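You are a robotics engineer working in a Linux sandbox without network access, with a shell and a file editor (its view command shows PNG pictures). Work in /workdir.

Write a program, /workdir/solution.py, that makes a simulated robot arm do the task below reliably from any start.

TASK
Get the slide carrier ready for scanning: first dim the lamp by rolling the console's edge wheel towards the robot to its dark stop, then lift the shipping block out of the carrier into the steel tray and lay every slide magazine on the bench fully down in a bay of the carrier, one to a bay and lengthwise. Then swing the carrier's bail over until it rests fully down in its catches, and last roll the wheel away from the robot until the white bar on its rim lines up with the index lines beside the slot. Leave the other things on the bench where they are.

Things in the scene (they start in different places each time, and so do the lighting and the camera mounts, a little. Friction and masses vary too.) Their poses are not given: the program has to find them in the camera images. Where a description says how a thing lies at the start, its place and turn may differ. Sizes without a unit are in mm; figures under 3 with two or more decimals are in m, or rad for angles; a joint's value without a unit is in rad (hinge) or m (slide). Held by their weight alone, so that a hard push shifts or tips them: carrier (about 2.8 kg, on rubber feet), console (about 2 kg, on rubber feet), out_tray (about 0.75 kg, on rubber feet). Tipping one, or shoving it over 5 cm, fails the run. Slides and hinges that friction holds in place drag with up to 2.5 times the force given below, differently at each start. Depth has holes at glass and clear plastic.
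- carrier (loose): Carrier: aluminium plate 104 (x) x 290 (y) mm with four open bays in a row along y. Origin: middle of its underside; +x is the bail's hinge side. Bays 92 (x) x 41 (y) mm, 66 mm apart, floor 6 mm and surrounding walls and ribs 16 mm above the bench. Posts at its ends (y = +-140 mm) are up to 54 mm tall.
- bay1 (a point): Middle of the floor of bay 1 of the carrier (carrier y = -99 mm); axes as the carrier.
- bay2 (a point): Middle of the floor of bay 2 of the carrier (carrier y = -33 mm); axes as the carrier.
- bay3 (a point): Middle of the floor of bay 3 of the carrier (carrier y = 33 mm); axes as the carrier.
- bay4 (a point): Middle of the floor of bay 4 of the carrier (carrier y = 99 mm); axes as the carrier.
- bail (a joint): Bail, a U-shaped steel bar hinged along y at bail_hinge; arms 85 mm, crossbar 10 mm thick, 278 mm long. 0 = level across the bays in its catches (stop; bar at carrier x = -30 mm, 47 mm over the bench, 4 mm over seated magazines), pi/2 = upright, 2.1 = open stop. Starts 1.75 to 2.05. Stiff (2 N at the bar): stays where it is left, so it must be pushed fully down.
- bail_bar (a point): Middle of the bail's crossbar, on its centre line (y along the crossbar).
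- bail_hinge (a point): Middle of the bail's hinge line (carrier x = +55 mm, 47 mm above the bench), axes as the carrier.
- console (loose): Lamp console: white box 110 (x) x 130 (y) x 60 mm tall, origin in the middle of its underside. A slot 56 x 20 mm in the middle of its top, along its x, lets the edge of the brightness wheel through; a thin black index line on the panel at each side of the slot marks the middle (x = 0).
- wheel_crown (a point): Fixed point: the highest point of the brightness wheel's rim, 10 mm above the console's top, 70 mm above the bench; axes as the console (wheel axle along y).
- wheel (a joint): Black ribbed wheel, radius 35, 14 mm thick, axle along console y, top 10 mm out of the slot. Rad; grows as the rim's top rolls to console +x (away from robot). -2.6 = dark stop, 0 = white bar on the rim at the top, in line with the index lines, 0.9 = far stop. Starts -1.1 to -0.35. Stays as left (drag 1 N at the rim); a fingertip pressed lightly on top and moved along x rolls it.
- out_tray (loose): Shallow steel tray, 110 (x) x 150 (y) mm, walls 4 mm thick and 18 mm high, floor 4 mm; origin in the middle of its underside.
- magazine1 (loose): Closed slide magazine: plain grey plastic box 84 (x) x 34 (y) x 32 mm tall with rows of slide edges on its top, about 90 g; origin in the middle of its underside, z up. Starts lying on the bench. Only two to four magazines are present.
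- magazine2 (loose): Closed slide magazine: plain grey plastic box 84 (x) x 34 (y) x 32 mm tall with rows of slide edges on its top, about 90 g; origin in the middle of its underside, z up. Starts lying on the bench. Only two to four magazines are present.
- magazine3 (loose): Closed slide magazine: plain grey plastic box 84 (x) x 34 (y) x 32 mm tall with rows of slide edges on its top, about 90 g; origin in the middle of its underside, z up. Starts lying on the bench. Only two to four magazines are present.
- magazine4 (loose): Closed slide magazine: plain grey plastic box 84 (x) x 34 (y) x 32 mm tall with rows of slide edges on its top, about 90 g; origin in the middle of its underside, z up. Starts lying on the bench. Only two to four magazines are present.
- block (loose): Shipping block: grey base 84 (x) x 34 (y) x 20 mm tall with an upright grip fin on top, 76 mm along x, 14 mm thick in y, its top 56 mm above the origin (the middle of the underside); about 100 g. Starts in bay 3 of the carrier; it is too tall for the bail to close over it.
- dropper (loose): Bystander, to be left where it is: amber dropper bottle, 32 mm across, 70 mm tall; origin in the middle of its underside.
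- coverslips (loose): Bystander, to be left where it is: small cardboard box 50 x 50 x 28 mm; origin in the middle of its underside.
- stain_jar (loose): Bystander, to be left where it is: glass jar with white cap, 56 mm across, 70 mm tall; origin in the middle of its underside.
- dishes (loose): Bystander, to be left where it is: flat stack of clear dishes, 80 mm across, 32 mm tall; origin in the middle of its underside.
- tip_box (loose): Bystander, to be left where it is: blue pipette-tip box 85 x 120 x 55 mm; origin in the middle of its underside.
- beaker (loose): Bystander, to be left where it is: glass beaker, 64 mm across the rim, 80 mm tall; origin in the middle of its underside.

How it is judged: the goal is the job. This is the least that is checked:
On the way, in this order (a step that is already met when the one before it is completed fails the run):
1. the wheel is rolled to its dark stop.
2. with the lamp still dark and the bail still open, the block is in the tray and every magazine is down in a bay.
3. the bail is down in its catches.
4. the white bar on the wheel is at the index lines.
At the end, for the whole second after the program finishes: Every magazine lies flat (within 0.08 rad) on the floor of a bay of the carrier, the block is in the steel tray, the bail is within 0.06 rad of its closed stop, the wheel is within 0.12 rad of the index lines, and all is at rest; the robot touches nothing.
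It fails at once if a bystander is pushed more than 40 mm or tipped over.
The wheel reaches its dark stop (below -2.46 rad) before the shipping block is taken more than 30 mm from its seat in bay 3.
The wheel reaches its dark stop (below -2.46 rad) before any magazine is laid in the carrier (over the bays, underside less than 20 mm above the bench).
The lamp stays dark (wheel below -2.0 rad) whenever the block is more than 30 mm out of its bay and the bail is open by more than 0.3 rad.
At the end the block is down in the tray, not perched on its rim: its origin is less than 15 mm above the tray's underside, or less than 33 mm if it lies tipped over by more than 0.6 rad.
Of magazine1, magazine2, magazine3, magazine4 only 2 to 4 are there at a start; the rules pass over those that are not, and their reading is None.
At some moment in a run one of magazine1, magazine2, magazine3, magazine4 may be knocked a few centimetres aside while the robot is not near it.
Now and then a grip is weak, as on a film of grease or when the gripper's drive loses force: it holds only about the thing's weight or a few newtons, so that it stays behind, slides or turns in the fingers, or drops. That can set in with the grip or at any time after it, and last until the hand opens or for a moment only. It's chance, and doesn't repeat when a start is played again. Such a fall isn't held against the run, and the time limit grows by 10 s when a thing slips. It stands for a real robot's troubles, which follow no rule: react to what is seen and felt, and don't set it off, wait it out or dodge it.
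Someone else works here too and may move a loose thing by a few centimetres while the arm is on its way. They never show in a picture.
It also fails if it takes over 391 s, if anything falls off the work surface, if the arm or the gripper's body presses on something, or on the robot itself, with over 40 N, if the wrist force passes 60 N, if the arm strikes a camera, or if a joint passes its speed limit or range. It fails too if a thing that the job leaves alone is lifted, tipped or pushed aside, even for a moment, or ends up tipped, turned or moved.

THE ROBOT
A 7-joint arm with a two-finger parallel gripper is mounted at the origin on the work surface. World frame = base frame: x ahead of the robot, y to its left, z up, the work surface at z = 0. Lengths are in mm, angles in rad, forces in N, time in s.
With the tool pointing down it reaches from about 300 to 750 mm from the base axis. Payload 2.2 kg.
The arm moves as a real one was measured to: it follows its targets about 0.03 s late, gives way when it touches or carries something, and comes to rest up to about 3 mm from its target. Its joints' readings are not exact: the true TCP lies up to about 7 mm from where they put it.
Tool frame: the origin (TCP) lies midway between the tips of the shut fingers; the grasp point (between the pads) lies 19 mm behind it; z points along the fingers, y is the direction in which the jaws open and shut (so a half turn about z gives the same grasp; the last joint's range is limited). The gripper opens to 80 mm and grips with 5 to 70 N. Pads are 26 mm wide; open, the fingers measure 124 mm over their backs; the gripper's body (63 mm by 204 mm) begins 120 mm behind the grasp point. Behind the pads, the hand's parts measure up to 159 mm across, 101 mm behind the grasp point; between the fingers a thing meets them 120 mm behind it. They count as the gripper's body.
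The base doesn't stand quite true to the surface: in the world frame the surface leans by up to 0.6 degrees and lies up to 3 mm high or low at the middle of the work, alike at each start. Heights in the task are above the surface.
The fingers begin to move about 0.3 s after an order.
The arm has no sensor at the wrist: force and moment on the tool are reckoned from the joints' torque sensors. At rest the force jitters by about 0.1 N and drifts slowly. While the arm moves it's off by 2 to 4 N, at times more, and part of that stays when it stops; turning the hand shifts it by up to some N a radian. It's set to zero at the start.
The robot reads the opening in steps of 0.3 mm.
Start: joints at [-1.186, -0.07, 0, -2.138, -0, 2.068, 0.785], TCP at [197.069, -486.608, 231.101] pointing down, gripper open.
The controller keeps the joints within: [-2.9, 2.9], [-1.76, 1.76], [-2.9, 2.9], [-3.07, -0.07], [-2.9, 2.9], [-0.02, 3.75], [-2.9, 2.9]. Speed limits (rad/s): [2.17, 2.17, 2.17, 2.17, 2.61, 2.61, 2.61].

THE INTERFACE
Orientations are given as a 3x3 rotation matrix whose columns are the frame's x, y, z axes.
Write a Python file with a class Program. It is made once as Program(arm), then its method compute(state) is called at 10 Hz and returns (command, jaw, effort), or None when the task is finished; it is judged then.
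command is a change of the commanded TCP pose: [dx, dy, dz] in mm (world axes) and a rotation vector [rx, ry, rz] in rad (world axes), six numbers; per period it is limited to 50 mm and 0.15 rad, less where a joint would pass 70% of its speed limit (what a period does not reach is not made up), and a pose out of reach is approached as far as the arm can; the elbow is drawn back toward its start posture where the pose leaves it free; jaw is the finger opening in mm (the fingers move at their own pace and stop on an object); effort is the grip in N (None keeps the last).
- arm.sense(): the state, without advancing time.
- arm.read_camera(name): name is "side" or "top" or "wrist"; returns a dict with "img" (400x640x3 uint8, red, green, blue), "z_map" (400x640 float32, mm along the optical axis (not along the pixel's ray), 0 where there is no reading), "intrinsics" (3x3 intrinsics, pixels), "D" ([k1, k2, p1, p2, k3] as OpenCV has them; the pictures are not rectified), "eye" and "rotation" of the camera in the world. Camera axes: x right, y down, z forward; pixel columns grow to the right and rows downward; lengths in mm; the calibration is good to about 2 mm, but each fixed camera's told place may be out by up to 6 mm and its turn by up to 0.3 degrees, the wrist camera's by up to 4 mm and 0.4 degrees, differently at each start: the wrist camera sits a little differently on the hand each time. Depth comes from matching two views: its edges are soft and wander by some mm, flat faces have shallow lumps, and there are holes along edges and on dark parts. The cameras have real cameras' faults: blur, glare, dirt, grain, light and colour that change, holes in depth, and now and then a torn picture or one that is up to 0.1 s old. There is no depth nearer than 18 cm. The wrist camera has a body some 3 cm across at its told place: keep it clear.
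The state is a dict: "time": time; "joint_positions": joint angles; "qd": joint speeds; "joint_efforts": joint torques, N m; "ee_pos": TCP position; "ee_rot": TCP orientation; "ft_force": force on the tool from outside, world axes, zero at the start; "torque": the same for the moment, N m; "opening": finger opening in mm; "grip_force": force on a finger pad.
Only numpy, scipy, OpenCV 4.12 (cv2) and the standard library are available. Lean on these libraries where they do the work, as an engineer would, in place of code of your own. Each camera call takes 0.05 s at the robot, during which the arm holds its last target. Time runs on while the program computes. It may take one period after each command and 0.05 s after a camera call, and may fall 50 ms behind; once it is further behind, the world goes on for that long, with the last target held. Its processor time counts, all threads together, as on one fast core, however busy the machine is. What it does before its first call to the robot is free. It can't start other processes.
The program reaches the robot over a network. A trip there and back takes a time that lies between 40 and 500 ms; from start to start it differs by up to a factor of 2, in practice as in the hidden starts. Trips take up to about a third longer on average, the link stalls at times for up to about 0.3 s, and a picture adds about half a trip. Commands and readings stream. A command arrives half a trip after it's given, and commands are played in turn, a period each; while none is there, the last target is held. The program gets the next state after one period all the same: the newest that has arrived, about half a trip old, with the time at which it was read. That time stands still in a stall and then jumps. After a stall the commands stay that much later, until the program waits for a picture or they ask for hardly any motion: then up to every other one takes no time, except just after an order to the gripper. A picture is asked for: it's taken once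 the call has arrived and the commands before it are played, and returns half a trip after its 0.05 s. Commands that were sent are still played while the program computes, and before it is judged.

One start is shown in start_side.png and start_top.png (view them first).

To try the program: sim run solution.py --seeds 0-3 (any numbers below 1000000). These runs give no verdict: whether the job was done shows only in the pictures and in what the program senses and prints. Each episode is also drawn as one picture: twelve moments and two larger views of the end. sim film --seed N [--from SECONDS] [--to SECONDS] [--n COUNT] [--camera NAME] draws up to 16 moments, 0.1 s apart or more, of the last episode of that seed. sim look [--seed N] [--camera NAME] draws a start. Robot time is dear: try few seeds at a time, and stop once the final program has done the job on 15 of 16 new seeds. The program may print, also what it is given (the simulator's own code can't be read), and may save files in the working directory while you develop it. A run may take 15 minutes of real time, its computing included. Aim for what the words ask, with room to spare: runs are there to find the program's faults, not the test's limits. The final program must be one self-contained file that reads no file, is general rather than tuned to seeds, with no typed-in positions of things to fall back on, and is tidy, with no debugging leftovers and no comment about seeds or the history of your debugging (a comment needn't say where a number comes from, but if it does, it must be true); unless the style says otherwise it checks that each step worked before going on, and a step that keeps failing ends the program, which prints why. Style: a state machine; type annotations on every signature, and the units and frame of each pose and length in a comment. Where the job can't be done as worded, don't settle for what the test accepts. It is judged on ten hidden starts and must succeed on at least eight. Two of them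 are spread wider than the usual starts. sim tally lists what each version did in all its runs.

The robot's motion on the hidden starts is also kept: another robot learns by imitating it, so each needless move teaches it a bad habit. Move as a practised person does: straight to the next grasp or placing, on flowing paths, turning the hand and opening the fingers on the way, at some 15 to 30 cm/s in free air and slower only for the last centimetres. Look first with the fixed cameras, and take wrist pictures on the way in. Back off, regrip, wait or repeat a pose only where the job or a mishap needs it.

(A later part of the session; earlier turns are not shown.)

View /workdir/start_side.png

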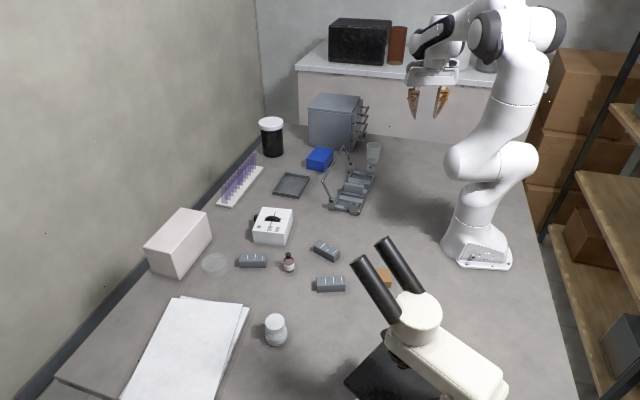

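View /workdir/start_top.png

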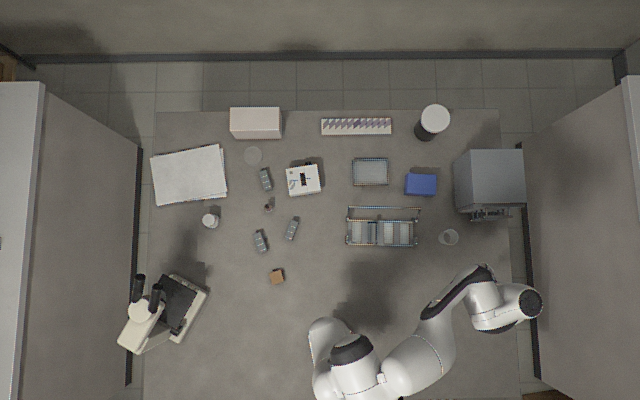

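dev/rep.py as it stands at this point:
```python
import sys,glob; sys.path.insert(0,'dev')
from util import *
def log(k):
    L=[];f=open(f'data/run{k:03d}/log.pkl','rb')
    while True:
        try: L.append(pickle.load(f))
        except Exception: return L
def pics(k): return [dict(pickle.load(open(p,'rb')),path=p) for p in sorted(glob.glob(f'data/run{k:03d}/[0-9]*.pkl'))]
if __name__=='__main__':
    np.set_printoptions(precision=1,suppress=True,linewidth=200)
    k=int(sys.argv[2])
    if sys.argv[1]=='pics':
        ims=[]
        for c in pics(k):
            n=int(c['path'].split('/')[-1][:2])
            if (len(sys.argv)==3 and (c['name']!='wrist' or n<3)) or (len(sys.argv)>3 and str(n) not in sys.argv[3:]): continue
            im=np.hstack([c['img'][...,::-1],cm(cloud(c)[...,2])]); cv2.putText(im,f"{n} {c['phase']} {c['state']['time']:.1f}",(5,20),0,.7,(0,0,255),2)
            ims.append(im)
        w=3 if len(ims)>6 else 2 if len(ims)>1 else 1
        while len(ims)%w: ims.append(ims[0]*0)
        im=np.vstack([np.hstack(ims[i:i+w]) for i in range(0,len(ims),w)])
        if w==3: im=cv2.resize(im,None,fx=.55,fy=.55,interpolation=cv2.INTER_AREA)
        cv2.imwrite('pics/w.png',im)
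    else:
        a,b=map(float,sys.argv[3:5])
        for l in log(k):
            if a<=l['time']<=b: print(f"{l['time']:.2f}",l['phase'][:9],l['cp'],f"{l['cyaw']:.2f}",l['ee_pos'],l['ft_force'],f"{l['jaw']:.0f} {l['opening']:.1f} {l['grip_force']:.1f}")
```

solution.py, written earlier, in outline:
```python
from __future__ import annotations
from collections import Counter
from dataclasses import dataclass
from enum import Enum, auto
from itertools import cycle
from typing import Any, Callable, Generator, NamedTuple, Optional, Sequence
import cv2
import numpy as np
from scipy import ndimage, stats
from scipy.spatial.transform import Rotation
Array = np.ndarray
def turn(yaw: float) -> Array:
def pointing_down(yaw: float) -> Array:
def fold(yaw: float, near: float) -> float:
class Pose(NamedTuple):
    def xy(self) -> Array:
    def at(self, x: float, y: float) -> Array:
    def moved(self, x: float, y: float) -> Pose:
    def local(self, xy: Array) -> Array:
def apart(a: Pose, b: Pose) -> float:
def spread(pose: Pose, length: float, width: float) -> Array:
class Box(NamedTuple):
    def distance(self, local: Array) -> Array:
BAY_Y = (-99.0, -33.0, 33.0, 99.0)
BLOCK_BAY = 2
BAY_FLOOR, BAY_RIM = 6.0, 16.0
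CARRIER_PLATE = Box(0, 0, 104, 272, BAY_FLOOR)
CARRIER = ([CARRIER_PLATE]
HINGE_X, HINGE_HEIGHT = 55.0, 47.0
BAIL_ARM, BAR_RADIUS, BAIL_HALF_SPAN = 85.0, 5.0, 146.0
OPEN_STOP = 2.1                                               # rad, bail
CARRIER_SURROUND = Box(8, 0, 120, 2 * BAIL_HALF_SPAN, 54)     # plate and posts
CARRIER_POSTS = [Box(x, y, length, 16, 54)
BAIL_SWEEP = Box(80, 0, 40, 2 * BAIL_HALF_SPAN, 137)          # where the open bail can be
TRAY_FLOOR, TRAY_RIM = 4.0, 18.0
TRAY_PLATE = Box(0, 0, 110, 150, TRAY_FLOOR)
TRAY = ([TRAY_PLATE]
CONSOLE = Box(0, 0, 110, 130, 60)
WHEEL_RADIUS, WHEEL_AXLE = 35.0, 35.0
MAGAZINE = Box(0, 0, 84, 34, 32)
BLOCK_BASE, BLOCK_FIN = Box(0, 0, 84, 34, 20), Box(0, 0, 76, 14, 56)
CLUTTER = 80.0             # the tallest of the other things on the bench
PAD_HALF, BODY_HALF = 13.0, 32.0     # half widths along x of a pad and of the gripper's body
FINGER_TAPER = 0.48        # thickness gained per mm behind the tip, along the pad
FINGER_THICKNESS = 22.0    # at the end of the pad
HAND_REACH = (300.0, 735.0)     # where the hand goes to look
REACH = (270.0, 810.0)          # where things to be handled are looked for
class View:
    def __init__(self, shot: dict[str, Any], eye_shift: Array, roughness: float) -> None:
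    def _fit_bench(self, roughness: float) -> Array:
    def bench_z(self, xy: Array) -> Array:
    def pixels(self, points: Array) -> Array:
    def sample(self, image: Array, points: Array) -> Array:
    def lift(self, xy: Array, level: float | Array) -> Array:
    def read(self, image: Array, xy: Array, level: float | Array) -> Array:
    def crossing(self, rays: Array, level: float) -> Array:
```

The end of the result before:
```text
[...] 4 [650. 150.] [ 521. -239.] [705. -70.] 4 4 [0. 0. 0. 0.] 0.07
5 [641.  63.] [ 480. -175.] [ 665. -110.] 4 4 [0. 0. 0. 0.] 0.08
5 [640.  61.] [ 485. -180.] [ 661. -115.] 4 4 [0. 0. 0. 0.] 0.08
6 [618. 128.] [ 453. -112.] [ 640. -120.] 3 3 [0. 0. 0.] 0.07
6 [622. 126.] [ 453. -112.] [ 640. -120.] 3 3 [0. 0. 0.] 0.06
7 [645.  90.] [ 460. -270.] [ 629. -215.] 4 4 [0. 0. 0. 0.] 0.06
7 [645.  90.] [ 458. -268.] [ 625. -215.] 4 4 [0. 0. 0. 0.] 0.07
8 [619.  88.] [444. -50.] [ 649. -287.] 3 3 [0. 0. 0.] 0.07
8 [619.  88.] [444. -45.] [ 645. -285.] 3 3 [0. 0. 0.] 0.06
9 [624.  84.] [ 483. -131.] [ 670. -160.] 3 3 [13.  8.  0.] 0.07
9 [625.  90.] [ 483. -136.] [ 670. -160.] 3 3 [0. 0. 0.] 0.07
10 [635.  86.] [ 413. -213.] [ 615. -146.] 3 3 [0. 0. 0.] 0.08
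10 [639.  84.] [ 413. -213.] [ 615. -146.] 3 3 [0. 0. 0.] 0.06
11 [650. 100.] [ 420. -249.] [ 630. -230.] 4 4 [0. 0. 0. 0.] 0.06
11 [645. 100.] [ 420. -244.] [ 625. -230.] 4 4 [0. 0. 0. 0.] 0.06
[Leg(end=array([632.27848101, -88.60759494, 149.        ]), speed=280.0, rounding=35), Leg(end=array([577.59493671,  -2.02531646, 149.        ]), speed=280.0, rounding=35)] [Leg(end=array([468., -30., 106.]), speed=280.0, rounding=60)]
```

```bash
cd /workdir && cat dev/logged.py dev/inject.py > dev/injA.py; cat >> dev/injA.py <<'E'
Program.PLAN=[('seat_magazine',lambda x,y,z,n:n==1 and y<300 and z>100)]
class Program(Program):
    lied=False
    def seat_magazine(self):
        try: return (yield from super().seat_magazine())
        except Setback as e:
            if not self.plan and not self.lied:
                self.lied=True; self.magazines[0]=self.magazines[0].moved(135,-20)
            raise
    def set_wheel(self):
        r=yield from super().set_wheel()
        v=yield from self.look_from(self.carrier.moved(-50,0),170.)
        c=find_carrier(v,self.carrier); print(' END',c,self.carrier,bail_angle(v,c or self.carrier),read_bays(v,c or self.carrier))
        return r
E
sim run dev/injA.py --seeds 5 2>&1 | tail -60
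```

```text
seed 5: ran (83.29 s, 1.04 s of it while the program computed)
  peaks (forces smoothed over 0.04 s; joint_speed as a share of its limit): {'wrist_N': 14.55, 'joint_speed': 0.47}; upsets: ['magazine4 knocked at 54.2 s']
  printed:
    LOG 22
      mount_error [-2.25, -1.5, 0.0]
     stroke -36.0 [-31.1  -0.4  -0.5  70.2] y -7.5
     stroke -36.0 [-30.8   3.2   1.6  70.4] y -6.6
     stroke -36.0 [-23.7   6.7   7.3  69.6] y 0.6
      plan_grasp [ 3.  36.3 31.5]
      plan_grasp [ 3. 14. 52.]
      held_magazine [-3.75, 14.06]
      plan_grasp [ 3. 14. 52.]
      INJECT drop 38.2 20 286 106
    39.3 s, SEAT_MAGAZINE: the magazine slipped out of the fingers
    40.7 s, PICK_MAGAZINE: the magazine lies too far aside to judge the grasp
      plan_grasp [ 3. 14. 52.]
      held_magazine [-2.0, 13.71]
      plan_grasp [ 3. 14. 52.]
      held_magazine [-4.0, 13.46]
      read_bays ({1, 2, 3}, {0})
      bail_angle 1.96
     stroke 27.6 [30.5  0.8 -1.6 69.7] y 0.1
     stroke 27.3 [31.   0.7 -1.8 69.9] y -0.1
     stroke 25.8 [29.4  1.4 -1.7 69.9] y -0.0
      white_bar_angle -0.05
      bail_angle 0.01
      read_bays ({1, 2, 3}, set())
     END Pose(x=np.float64(451.24562037966507), y=np.float64(-113.03929469622658), yaw=np.float64(-0.04894594019862216)) Pose(x=np.float64(451.2236161757088), y=np.float64(-112.11815224072863), yaw=np.float64(-0.044662678437534464)) 0.0068209474984155865 ({1, 2, 3}, set())
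    81.3 s: done, 3 magazines loaded.
seed 5 drawn, picture: /workdir/pics/film_38_5.png
1 run
```

```bash
cd /workdir && python3 - <<'E'
import sys; sys.path.insert(0,'dev'); sys.path.insert(0,'.')
from rep import *
from solution import *
np.set_printoptions(precision=1,suppress=True,linewidth=200)
P=pics(22); con=Pose(*P[4]['known']['console']); print(con)
for l in log(22):
    if l['phase']=='dim_lamp' and l['cp'][2]<85:
        print(f"{l['time']:.2f}",con.local(l['cp'][:2]),f"{l['cp'][2]:.1f} |",con.local(l['ee_pos'][:2]),f"{l['ee_pos'][2]:.1f}",l['ft_force'],f"{l['grip_force']:.1f} {l['opening']:.1f}")
E
```

```text
Pose(x=np.float64(618.9452897294947), y=np.float64(135.09574028676224), yaw=np.float64(-0.1617604157615232))
6.46 [ 8.6 -0.5] 81.3 | [-22.3 -10.2] 128.3 [-1.2 -2.1  1.5] 0.0 0.6
6.56 [10.2 -0.1] 75.6 | [-19.4  -9. ] 123.1 [-3.3 -4.3  2.2] 0.0 0.6
6.66 [10.5 -0. ] 70.4 | [-12.6  -5.7] 111.6 [-0.1 -5.2  2.6] 0.0 0.6
6.74 [10.5 -0. ] 65.2 | [-5.1 -4. ] 99.3 [-1.8 -4.   0.8] 0.0 0.6
6.85 [ 8.5 -0. ] 62.2 | [ 3.4 -1.8] 86.5 [-1.  -3.3 -1.6] 0.0 0.6
6.95 [ 3.9 -0. ] 61.8 | [ 8.  -0.3] 79.2 [ 0.5 -1.4 -0.2] 0.0 0.6
7.06 [-1.3 -0. ] 61.8 | [ 9.3 -0.3] 74.5 [-2.  -3.7  0.6] 0.0 0.6
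7.16 [-6.5 -0. ] 61.8 | [ 9.8 -0.5] 70.6 [-2.7 -5.8  2.6] 1.8 0.6
7.26 [-11.8  -0. ] 61.6 | [11.3 -0.4] 69.1 [-2.4 -5.7  9. ] 4.0 0.6
7.36 [-16.9  -0. ] 60.9 | [11.  -0.3] 68.3 [-0.4 -5.3 11. ] 5.7 0.6
7.46 [-20.8  -0. ] 59.8 | [ 8.2 -0.4] 68.6 [ 0.8 -5.1 11.4] 5.7 0.6
7.55 [-22.1  -0. ] 59.2 | [ 1.8 -0.6] 69.1 [ 0.1 -5.1 10.6] 5.4 0.6
7.65 [-22.1  -0. ] 59.2 | [-4.4 -0.6] 69.0 [-0.1 -5.7 10.4] 5.5 0.6
7.76 [-22.1  -0. ] 59.2 | [-10.   -0.7] 68.3 [-0.9 -5.7 12.3] 5.5 0.6
7.86 [-22.1  -0. ] 59.2 | [-16.1  -0.8] 67.0 [-2.4 -5.9  9.2] 5.0 0.6
7.95 [-22.1  -0. ] 59.2 | [-21.3  -1.8] 64.9 [ -8.  -15.3   8.6] 13.3 0.6
8.06 [-22.1  -0. ] 59.2 | [-22.6  -7.6] 62.8 [ -5.3 -10.1   7.9] 5.2 0.6
8.16 [-22.1  -0. ] 60.8 | [-22.6  -7.5] 62.8 [-6.8 -9.4  9.3] 5.6 0.6
8.26 [-22.1  -0. ] 67.0 | [-22.7  -7.5] 62.7 [-6.7 -9.9  9.3] 5.9 0.6
8.33 [-20.1   0. ] 75.3 | [-22.7  -7.5] 62.7 [-6.5 -9.9  9.5] 5.8 0.6
8.46 [-12.4  -0. ] 79.5 | [-22.8  -7.5] 62.7 [-5.8 -9.9  8.9] 5.7 0.6
8.55 [-0.7 -0. ] 79.9 | [-22.8  -7.5] 62.8 [-5.3 -9.8  8.3] 5.5 0.6
8.66 [7.7 0. ] 77.9 | [-22.5  -7.4] 63.5 [-4.4 -9.6  3.4] 4.3 0.6
8.75 [10.3  0. ] 73.4 | [-21.5  -6.7] 66.6 [-4.5 -9.1 -1.6] 2.5 0.6
8.85 [10.5 -0. ] 68.0 | [-18.3  -0.9] 75.5 [-3.1 -4.1 -0.1] 0.0 0.6
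8.96 [ 8.5 -0. ] 64.9 | [-11.2   1.6] 83.9 [-3.  -2.8  1.7] 0.0 0.6
9.04 [ 3.7 -0. ] 64.5 | [-1.5 -0.7] 83.5 [-1.4 -2.   2.2] 0.0 0.6
9.15 [-1.6  0. ] 64.5 | [ 9.3 -1.7] 76.8 [ 0.3 -3.2  3.2] 0.0 0.6
9.25 [-7. -0.] 64.5 | [10.4 -0.9] 71.2 [-0.7 -3.5  2.4] 0.4 0.6
9.35 [-12.4  -0. ] 64.3 | [10.7 -0.7] 70.0 [-1.5 -5.3  7.5] 2.2 0.6
9.46 [-17.7  -0. ] 63.4 | [10.1 -0.7] 69.1 [-0.  -5.5  8.9] 4.1 0.6
9.54 [-21.8  -0. ] 62.3 | [ 7.7 -0.7] 69.3 [ 1.1 -5.9  8.1] 3.9 0.6
9.66 [-23.2   0. ] 61.7 | [-0.4 -0.8] 69.6 [ 0.1 -4.3  7. ] 3.5 0.6
9.74 [-23.2   0. ] 61.7 | [-5.2 -0.8] 69.5 [ 0.3 -5.1  7.1] 3.7 0.6
9.85 [-23.2   0. ] 61.7 | [-10.9  -0.8] 69.0 [-1.1 -5.3  8.6] 3.6 0.6
9.94 [-23.2   0. ] 61.7 | [-16.5  -0.8] 67.8 [-0.7 -5.3  6.4] 3.3 0.6
10.04 [-23.2   0. ] 61.7 | [-21.1  -1.8] 66.0 [ -0.6 -11.9   6.6] 9.3 0.6
10.16 [-23.2   0. ] 61.7 | [-21.6  -6.8] 65.3 [-0.5 -8.1  3. ] 3.6 0.6
10.25 [-23.2   0. ] 63.3 | [-21.6  -6.6] 65.2 [ -1.9 -10.4   5.2] 4.4 0.6
10.34 [-23.   0.] 69.6 | [-21.6  -6.5] 65.2 [ -1.3 -11.1   5.7] 4.7 0.6
10.46 [-20.1   0. ] 77.1 | [-21.6  -6.6] 65.1 [-1.6 -9.9  6. ] 4.5 0.6
10.55 [-10.8   0. ] 80.2 | [-21.6  -6.6] 65.1 [-1.5 -9.6  5.9] 4.5 0.6
10.65 [ 1.1 -0. ] 80.2 | [-21.5  -6.6] 65.2 [-1.7 -9.7  5.2] 4.4 0.6
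10.75 [ 8.4 -0. ] 77.8 | [-21.3  -6.5] 65.9 [ -2.  -10.3   2. ] 3.6 0.6
10.86 [10.4 -0. ] 72.9 | [-21.5  -4.8] 69.4 [-2.4 -4.4 -0.8] 0.1 0.6
10.96 [10.5 -0. ] 67.4 | [-18.1   1.3] 78.7 [-1.6 -3.2 -0.4] 0.0 0.6
11.04 [ 9.2 -0. ] 63.6 | [-11.7   1.3] 84.3 [-1.8 -2.8  1.7] 0.0 0.6
11.15 [5.2 0. ] 62.4 | [ 1.8 -1.2] 82.7 [-0.7 -3.7  0.6] 0.0 0.6
11.26 [-0.3  0. ] 62.4 | [10.2 -1.1] 75.5 [-0.8 -4.   0.2] 0.0 0.6
11.34 [-5.7 -0. ] 62.4 | [10.2 -0.8] 71.4 [-0.9 -3.1 -1.3] 0.1 0.6
11.45 [-11.2   0. ] 62.3 | [10.4 -0.6] 69.8 [-1.5 -3.4  5.5] 2.5 0.6
11.56 [-16.6   0. ] 61.6 | [10.1 -0.5] 68.6 [-0.3 -4.1 10.2] 5.1 0.6
11.66 [-20.7  -0. ] 60.4 | [ 8.9 -0.5] 68.7 [ 2.3 -5.1 10.1] 4.5 0.6
11.75 [-22.1  -0. ] 59.9 | [ 6.8 -0.4] 69.0 [ 3.  -6.6  8. ] 4.1 0.6
11.85 [-22.1  -0. ] 59.9 | [ 1.9 -0. ] 69.1 [ 5.2 -4.8  8.5] 4.4 0.6
11.95 [-22.1  -0. ] 59.9 | [-4.6  0.5] 69.0 [ 5.1 -4.2  7.7] 4.3 0.6
12.05 [-22.1  -0. ] 59.9 | [-9.5  0.6] 68.5 [ 5.  -4.6  8.1] 4.6 0.6
12.15 [-22.1  -0. ] 59.9 | [-13.1   0.7] 67.8 [ 4.6 -5.8  9.9] 5.0 0.6
12.22 [-22.1  -0. ] 59.9 | [-14.6   0.6] 67.3 [ 6.  -3.1  9.9] 4.7 0.6
```

```bash
cd /workdir && python3 - <<'E'
import sys; sys.path.insert(0,'dev'); sys.path.insert(0,'.')
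from rep import *
from solution import *
np.set_printoptions(precision=1,suppress=True,linewidth=200)
for k in range(4,23):
    P=pics(k); out=[]
    for c in P:
        if c['name']=='wrist' and c['phase'] in('dim_lamp','set_wheel'):
            V=View(c,np.zeros(3),2); e=Pose(*c['known']['console']); f=find_box(V,[CONSOLE],e.xy,80.,e.yaw+np.arange(-.4,.41,.08))
            if f: out.append(f[0])
    L=[l for l in log(k) if l['phase'] in('dim_lamp','set_wheel') and l['grip_force']>1 and l['cp'][2]<75]
    dy=max(abs(l['ee_pos'][1]-l['cp'][1]) for l in L); 
    print(k,[np.r_[out[0].local(o.xy),100*(o.yaw-out[0].yaw)].round(1).tolist() for o in out[1:]],'max grip',round(max(l['grip_force'] for l in L),1))
E
sim tally | tail -3
```

```text
4 [[-0.2, 1.2, 0.0], [-0.0, 1.4, 0.7]] max grip 7.0
5 [[-0.5, 0.5, 1.2], [0.4, 0.4, 1.6], [-0.4, 0.4, 1.3]] max grip 7.2
6 [[-0.3, 0.1, -0.2], [-0.6, 0.1, -0.9], [0.1, -0.0, -0.9], [-0.5, 0.0, -0.6]] max grip 7.7
7 [[-0.1, 0.2, -0.2], [-0.6, -0.1, -0.4]] max grip 6.3
8 [[-0.8, -0.8, -0.6], [0.0, -1.4, 0.2]] max grip 6.0
9 [[-0.4, 1.0, -1.0], [-0.7, 1.8, -1.5]] max grip 6.3
10 [[-0.3, 0.3, -0.2], [-0.4, 0.2, -0.4]] max grip 5.3
11 [[-0.3, 0.4, 1.2], [0.5, 0.3, 1.7]] max grip 5.5
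12 [[-0.7, -0.2, -0.8], [-1.0, 0.2, -1.2]] max grip 5.1
13 [[0.1, 1.2, -0.0], [0.0, 1.5, 0.1], [0.2, 1.3, 0.4]] max grip 6.6
14 [[-0.5, -1.1, -0.5], [-0.3, -1.2, -0.8]] max grip 10.0
15 [[-0.5, -0.2, 0.0], [-0.9, 0.2, 1.0]] max grip 4.9
16 [] max grip 4.7
17 [] max grip 5.1
18 [[-0.9, -0.6, 1.1], [0.2, -0.7, 1.8]] max grip 4.7
19 [[0.0, 0.1, 0.1], [-0.2, -0.1, -0.1], [0.0, -0.3, -0.2]] max grip 5.0
20 [[-0.8, -0.4, 1.0], [-0.5, -0.9, 1.4], [-0.9, -0.0, 1.4]] max grip 4.7
21 [[0.0, -0.3, 0.1], [0.4, -0.5, -0.5]] max grip 5.4
22 [[0.0, 1.0, 0.1], [0.3, 1.2, 0.6]] max grip 13.3
version 13, dev/injA.py: 2 runs, on seeds 1-2; peak wrist force 16 N, highest fall 75 mm, largest shift of a thing to be left alone 0 mm
version 14, dev/injA.py: 1 runs, on seeds 5; peak wrist force 15 N, highest fall 73 mm, largest shift of a thing to be left alone 0 mm
The program as it stands hasn't run.
```

```bash
cd /workdir && cat dev/logged.py dev/inject.py > dev/injA.py; cat >> dev/injA.py <<'E'
Program.PLAN=[('seat_magazine',lambda x,y,z,n:n==0 and y<200 and z>100)]
class Program(Program):
    lied=False
    def seat_magazine(self):
        try:
            yield from super().seat_magazine()
            return State.DONE
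        except Setback as e:
            if not self.plan and not self.lied:
                self.lied=True; self.false_leads.append(self.magazines.pop(0).moved(60,60)); e.resume=State.FIND_MAGAZINE
            raise
E
sim run dev/injA.py --seeds 6 2>&1 | tail -40; python3 dev/rep.py pics 23 $(ls data/run023 | grep wrist | tail -n 5 | cut -c1-2 | sed 's/^0//')
```

View /workdir/pics/w.png

```text
seed 6: ran (40.61 s, 0.89 s of it while the program computed)
  peaks (forces smoothed over 0.04 s; joint_speed as a share of its limit): {'wrist_N': 10.65, 'joint_speed': 0.5}; upsets: ['magazine1 knocked at 19.1 s']
  printed:
    LOG 23
      mount_error [2.12, -1.25, 0.0]
     stroke -36.0 [-29.7   2.3   0.6  67.2] y -0.2
     stroke -36.0 [-31.1   2.7   0.4  70. ] y 0.0
     stroke -36.0 [-24.5   7.1   5.8  69.4] y -0.1
      plan_grasp [ 3.  36.4 30.9]
      plan_grasp [ 3. 14. 52.]
      INJECT drop 27.5 -43 185 106
      held_magazine None
    28.3 s, SEAT_MAGAZINE: the magazine slipped out of the fingers
      read_bays (set(), {1, 2})
      plan_grasp [19.  25.9 51.2]
      held_magazine [-19.47, 19.76]
    38.7 s: done, 1 magazines loaded.
seed 6 drawn, picture: /workdir/pics/film_39_6.png
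1 run
```

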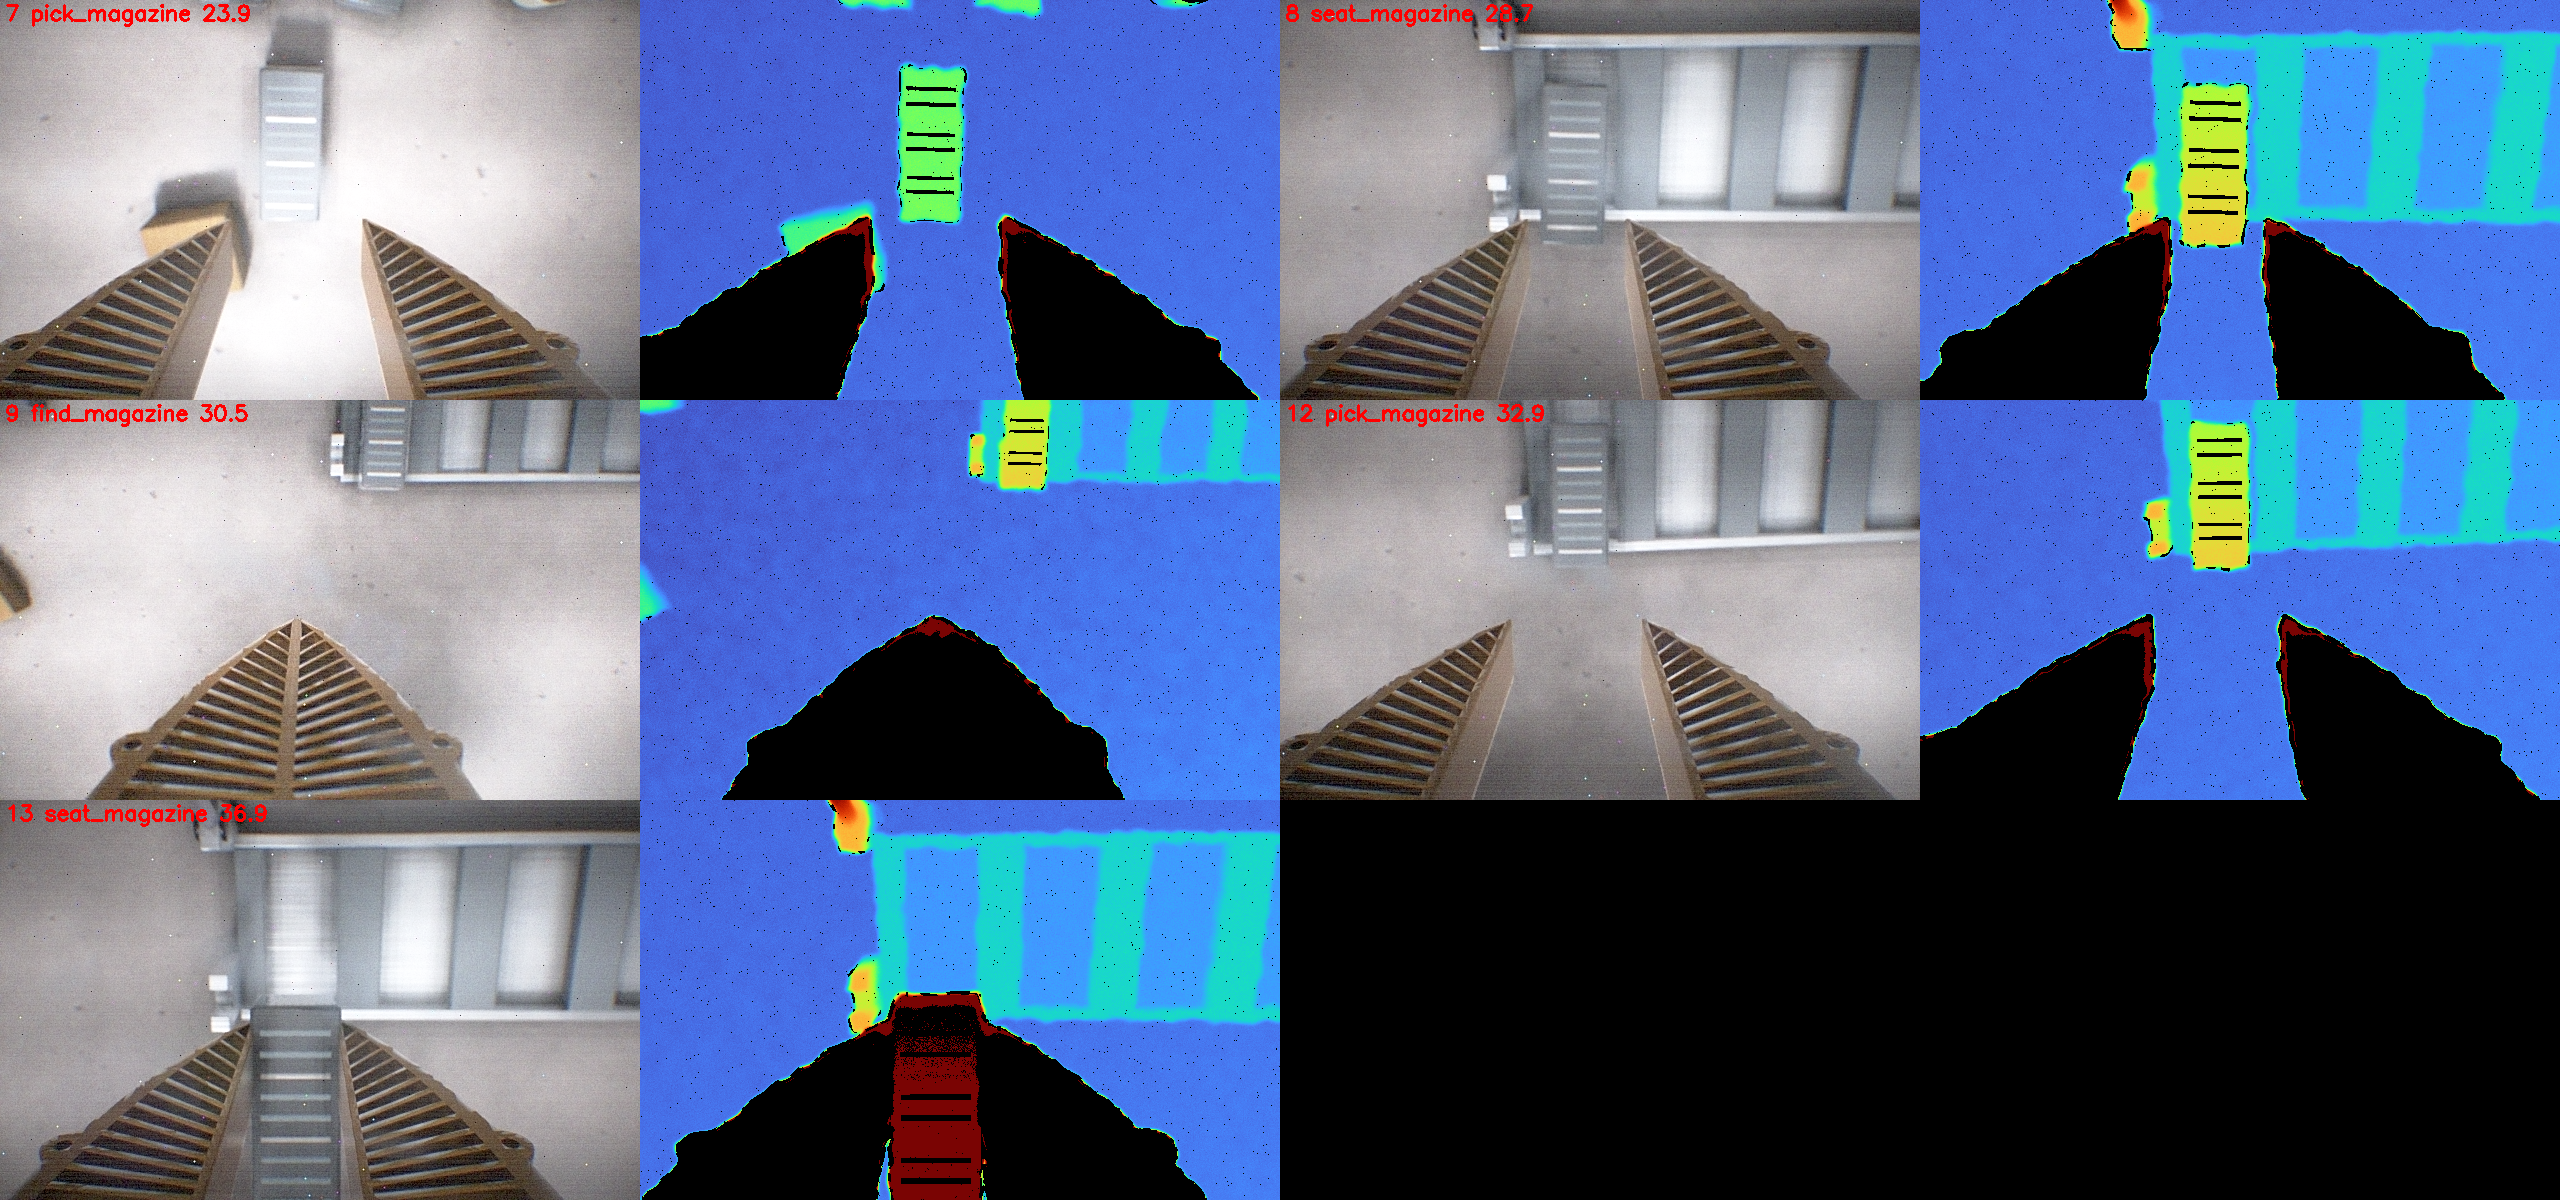

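```bash
cd /workdir && md5sum solution.py && sim run solution.py --seeds 101-104 2>&1 | tail -60
```

```text
0916f61b9ae7c802d7b482b9e134cdfd  solution.py
seed 101: ran (76.22 s, 0.38 s of it while the program computed)
  peaks (forces smoothed over 0.04 s; joint_speed as a share of its limit): {'wrist_N': 12.24, 'joint_speed': 0.52}; upsets: ['magazine2 knocked at 28.5 s']
  printed:
    50.8 s, CHECK_LOAD: a magazine is still loose
    52.5 s, PICK_MAGAZINE: no magazine where one was expected
    54.2 s, CHECK_LOAD: a magazine is still loose
    55.9 s, PICK_MAGAZINE: no magazine where one was expected
    57.5 s, CHECK_LOAD: a magazine is still loose
    59.2 s, PICK_MAGAZINE: no magazine where one was expected
    60.9 s, CHECK_LOAD: a magazine is still loose
    62.6 s, PICK_MAGAZINE: no magazine where one was expected
    64.3 s, CHECK_LOAD: a magazine is still loose
    66.0 s, PICK_MAGAZINE: no magazine where one was expected
    67.7 s, CHECK_LOAD: a magazine is still loose
    69.4 s, PICK_MAGAZINE: no magazine where one was expected
    71.0 s, CHECK_LOAD: a magazine is still loose
    72.7 s, PICK_MAGAZINE: no magazine where one was expected
    74.4 s, CHECK_LOAD: a magazine is still loose
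    Giving up: CHECK_LOAD keeps failing (a magazine is still loose).
seed 102: ran (60.26 s, 0.42 s of it while the program computed)
  peaks (forces smoothed over 0.04 s; joint_speed as a share of its limit): {'wrist_N': 14.41, 'joint_speed': 0.42}; upsets: ['magazine3 knocked at 10.1 s', 'magazine1 was moved 26 mm at 20.4 s']
  printed:
    58.4 s: done, 2 magazines loaded.
seed 103: ran (67.27 s, 0.46 s of it while the program computed)
  peaks (forces smoothed over 0.04 s; joint_speed as a share of its limit): {'wrist_N': 11.62, 'joint_speed': 0.46}; upsets: ['magazine3 was moved 18 mm at 4.2 s', 'magazine4 knocked at 21.9 s']
  printed:
    65.2 s: done, 2 magazines loaded.
seed 104: ran (60.79 s, 0.47 s of it while the program computed)
  peaks (forces smoothed over 0.04 s; joint_speed as a share of its limit): {'wrist_N': 12.17, 'joint_speed': 0.45}; upsets: ['magazine2 knocked at 27.2 s']
  printed:
    58.9 s: done, 2 magazines loaded.
seed 101 drawn, picture: /workdir/pics/film_43_101.png
seed 102 drawn, picture: /workdir/pics/film_43_102.png
seed 103 drawn, picture: /workdir/pics/film_43_103.png
seed 104 drawn, picture: /workdir/pics/film_43_104.png
4 run
```

View /workdir/pics/film_43_101.png

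```bash
cd /workdir && cat > dev/ends.py <<'E'
import sys,cv2,numpy as np
ims=[]
for p in sys.argv[1:]:
    im=cv2.imread(p); e=im[675:]; w=e[:,:600]; t=cv2.resize(e[90:390,690:1090],(600,450),interpolation=cv2.INTER_CUBIC)
    x=np.hstack([w,t]); cv2.putText(x,p.split('_')[-1][:-4],(500,30),0,1,(0,0,255),2); ims.append(x)
while len(ims)%2: ims.append(ims[0]*0)
cv2.imwrite('pics/ends.png',np.vstack([np.hstack(ims[i:i+2]) for i in range(0,len(ims),2)]))
E
python3 dev/ends.py pics/film_43_10[1-4].png
```

View /workdir/pics/ends.png

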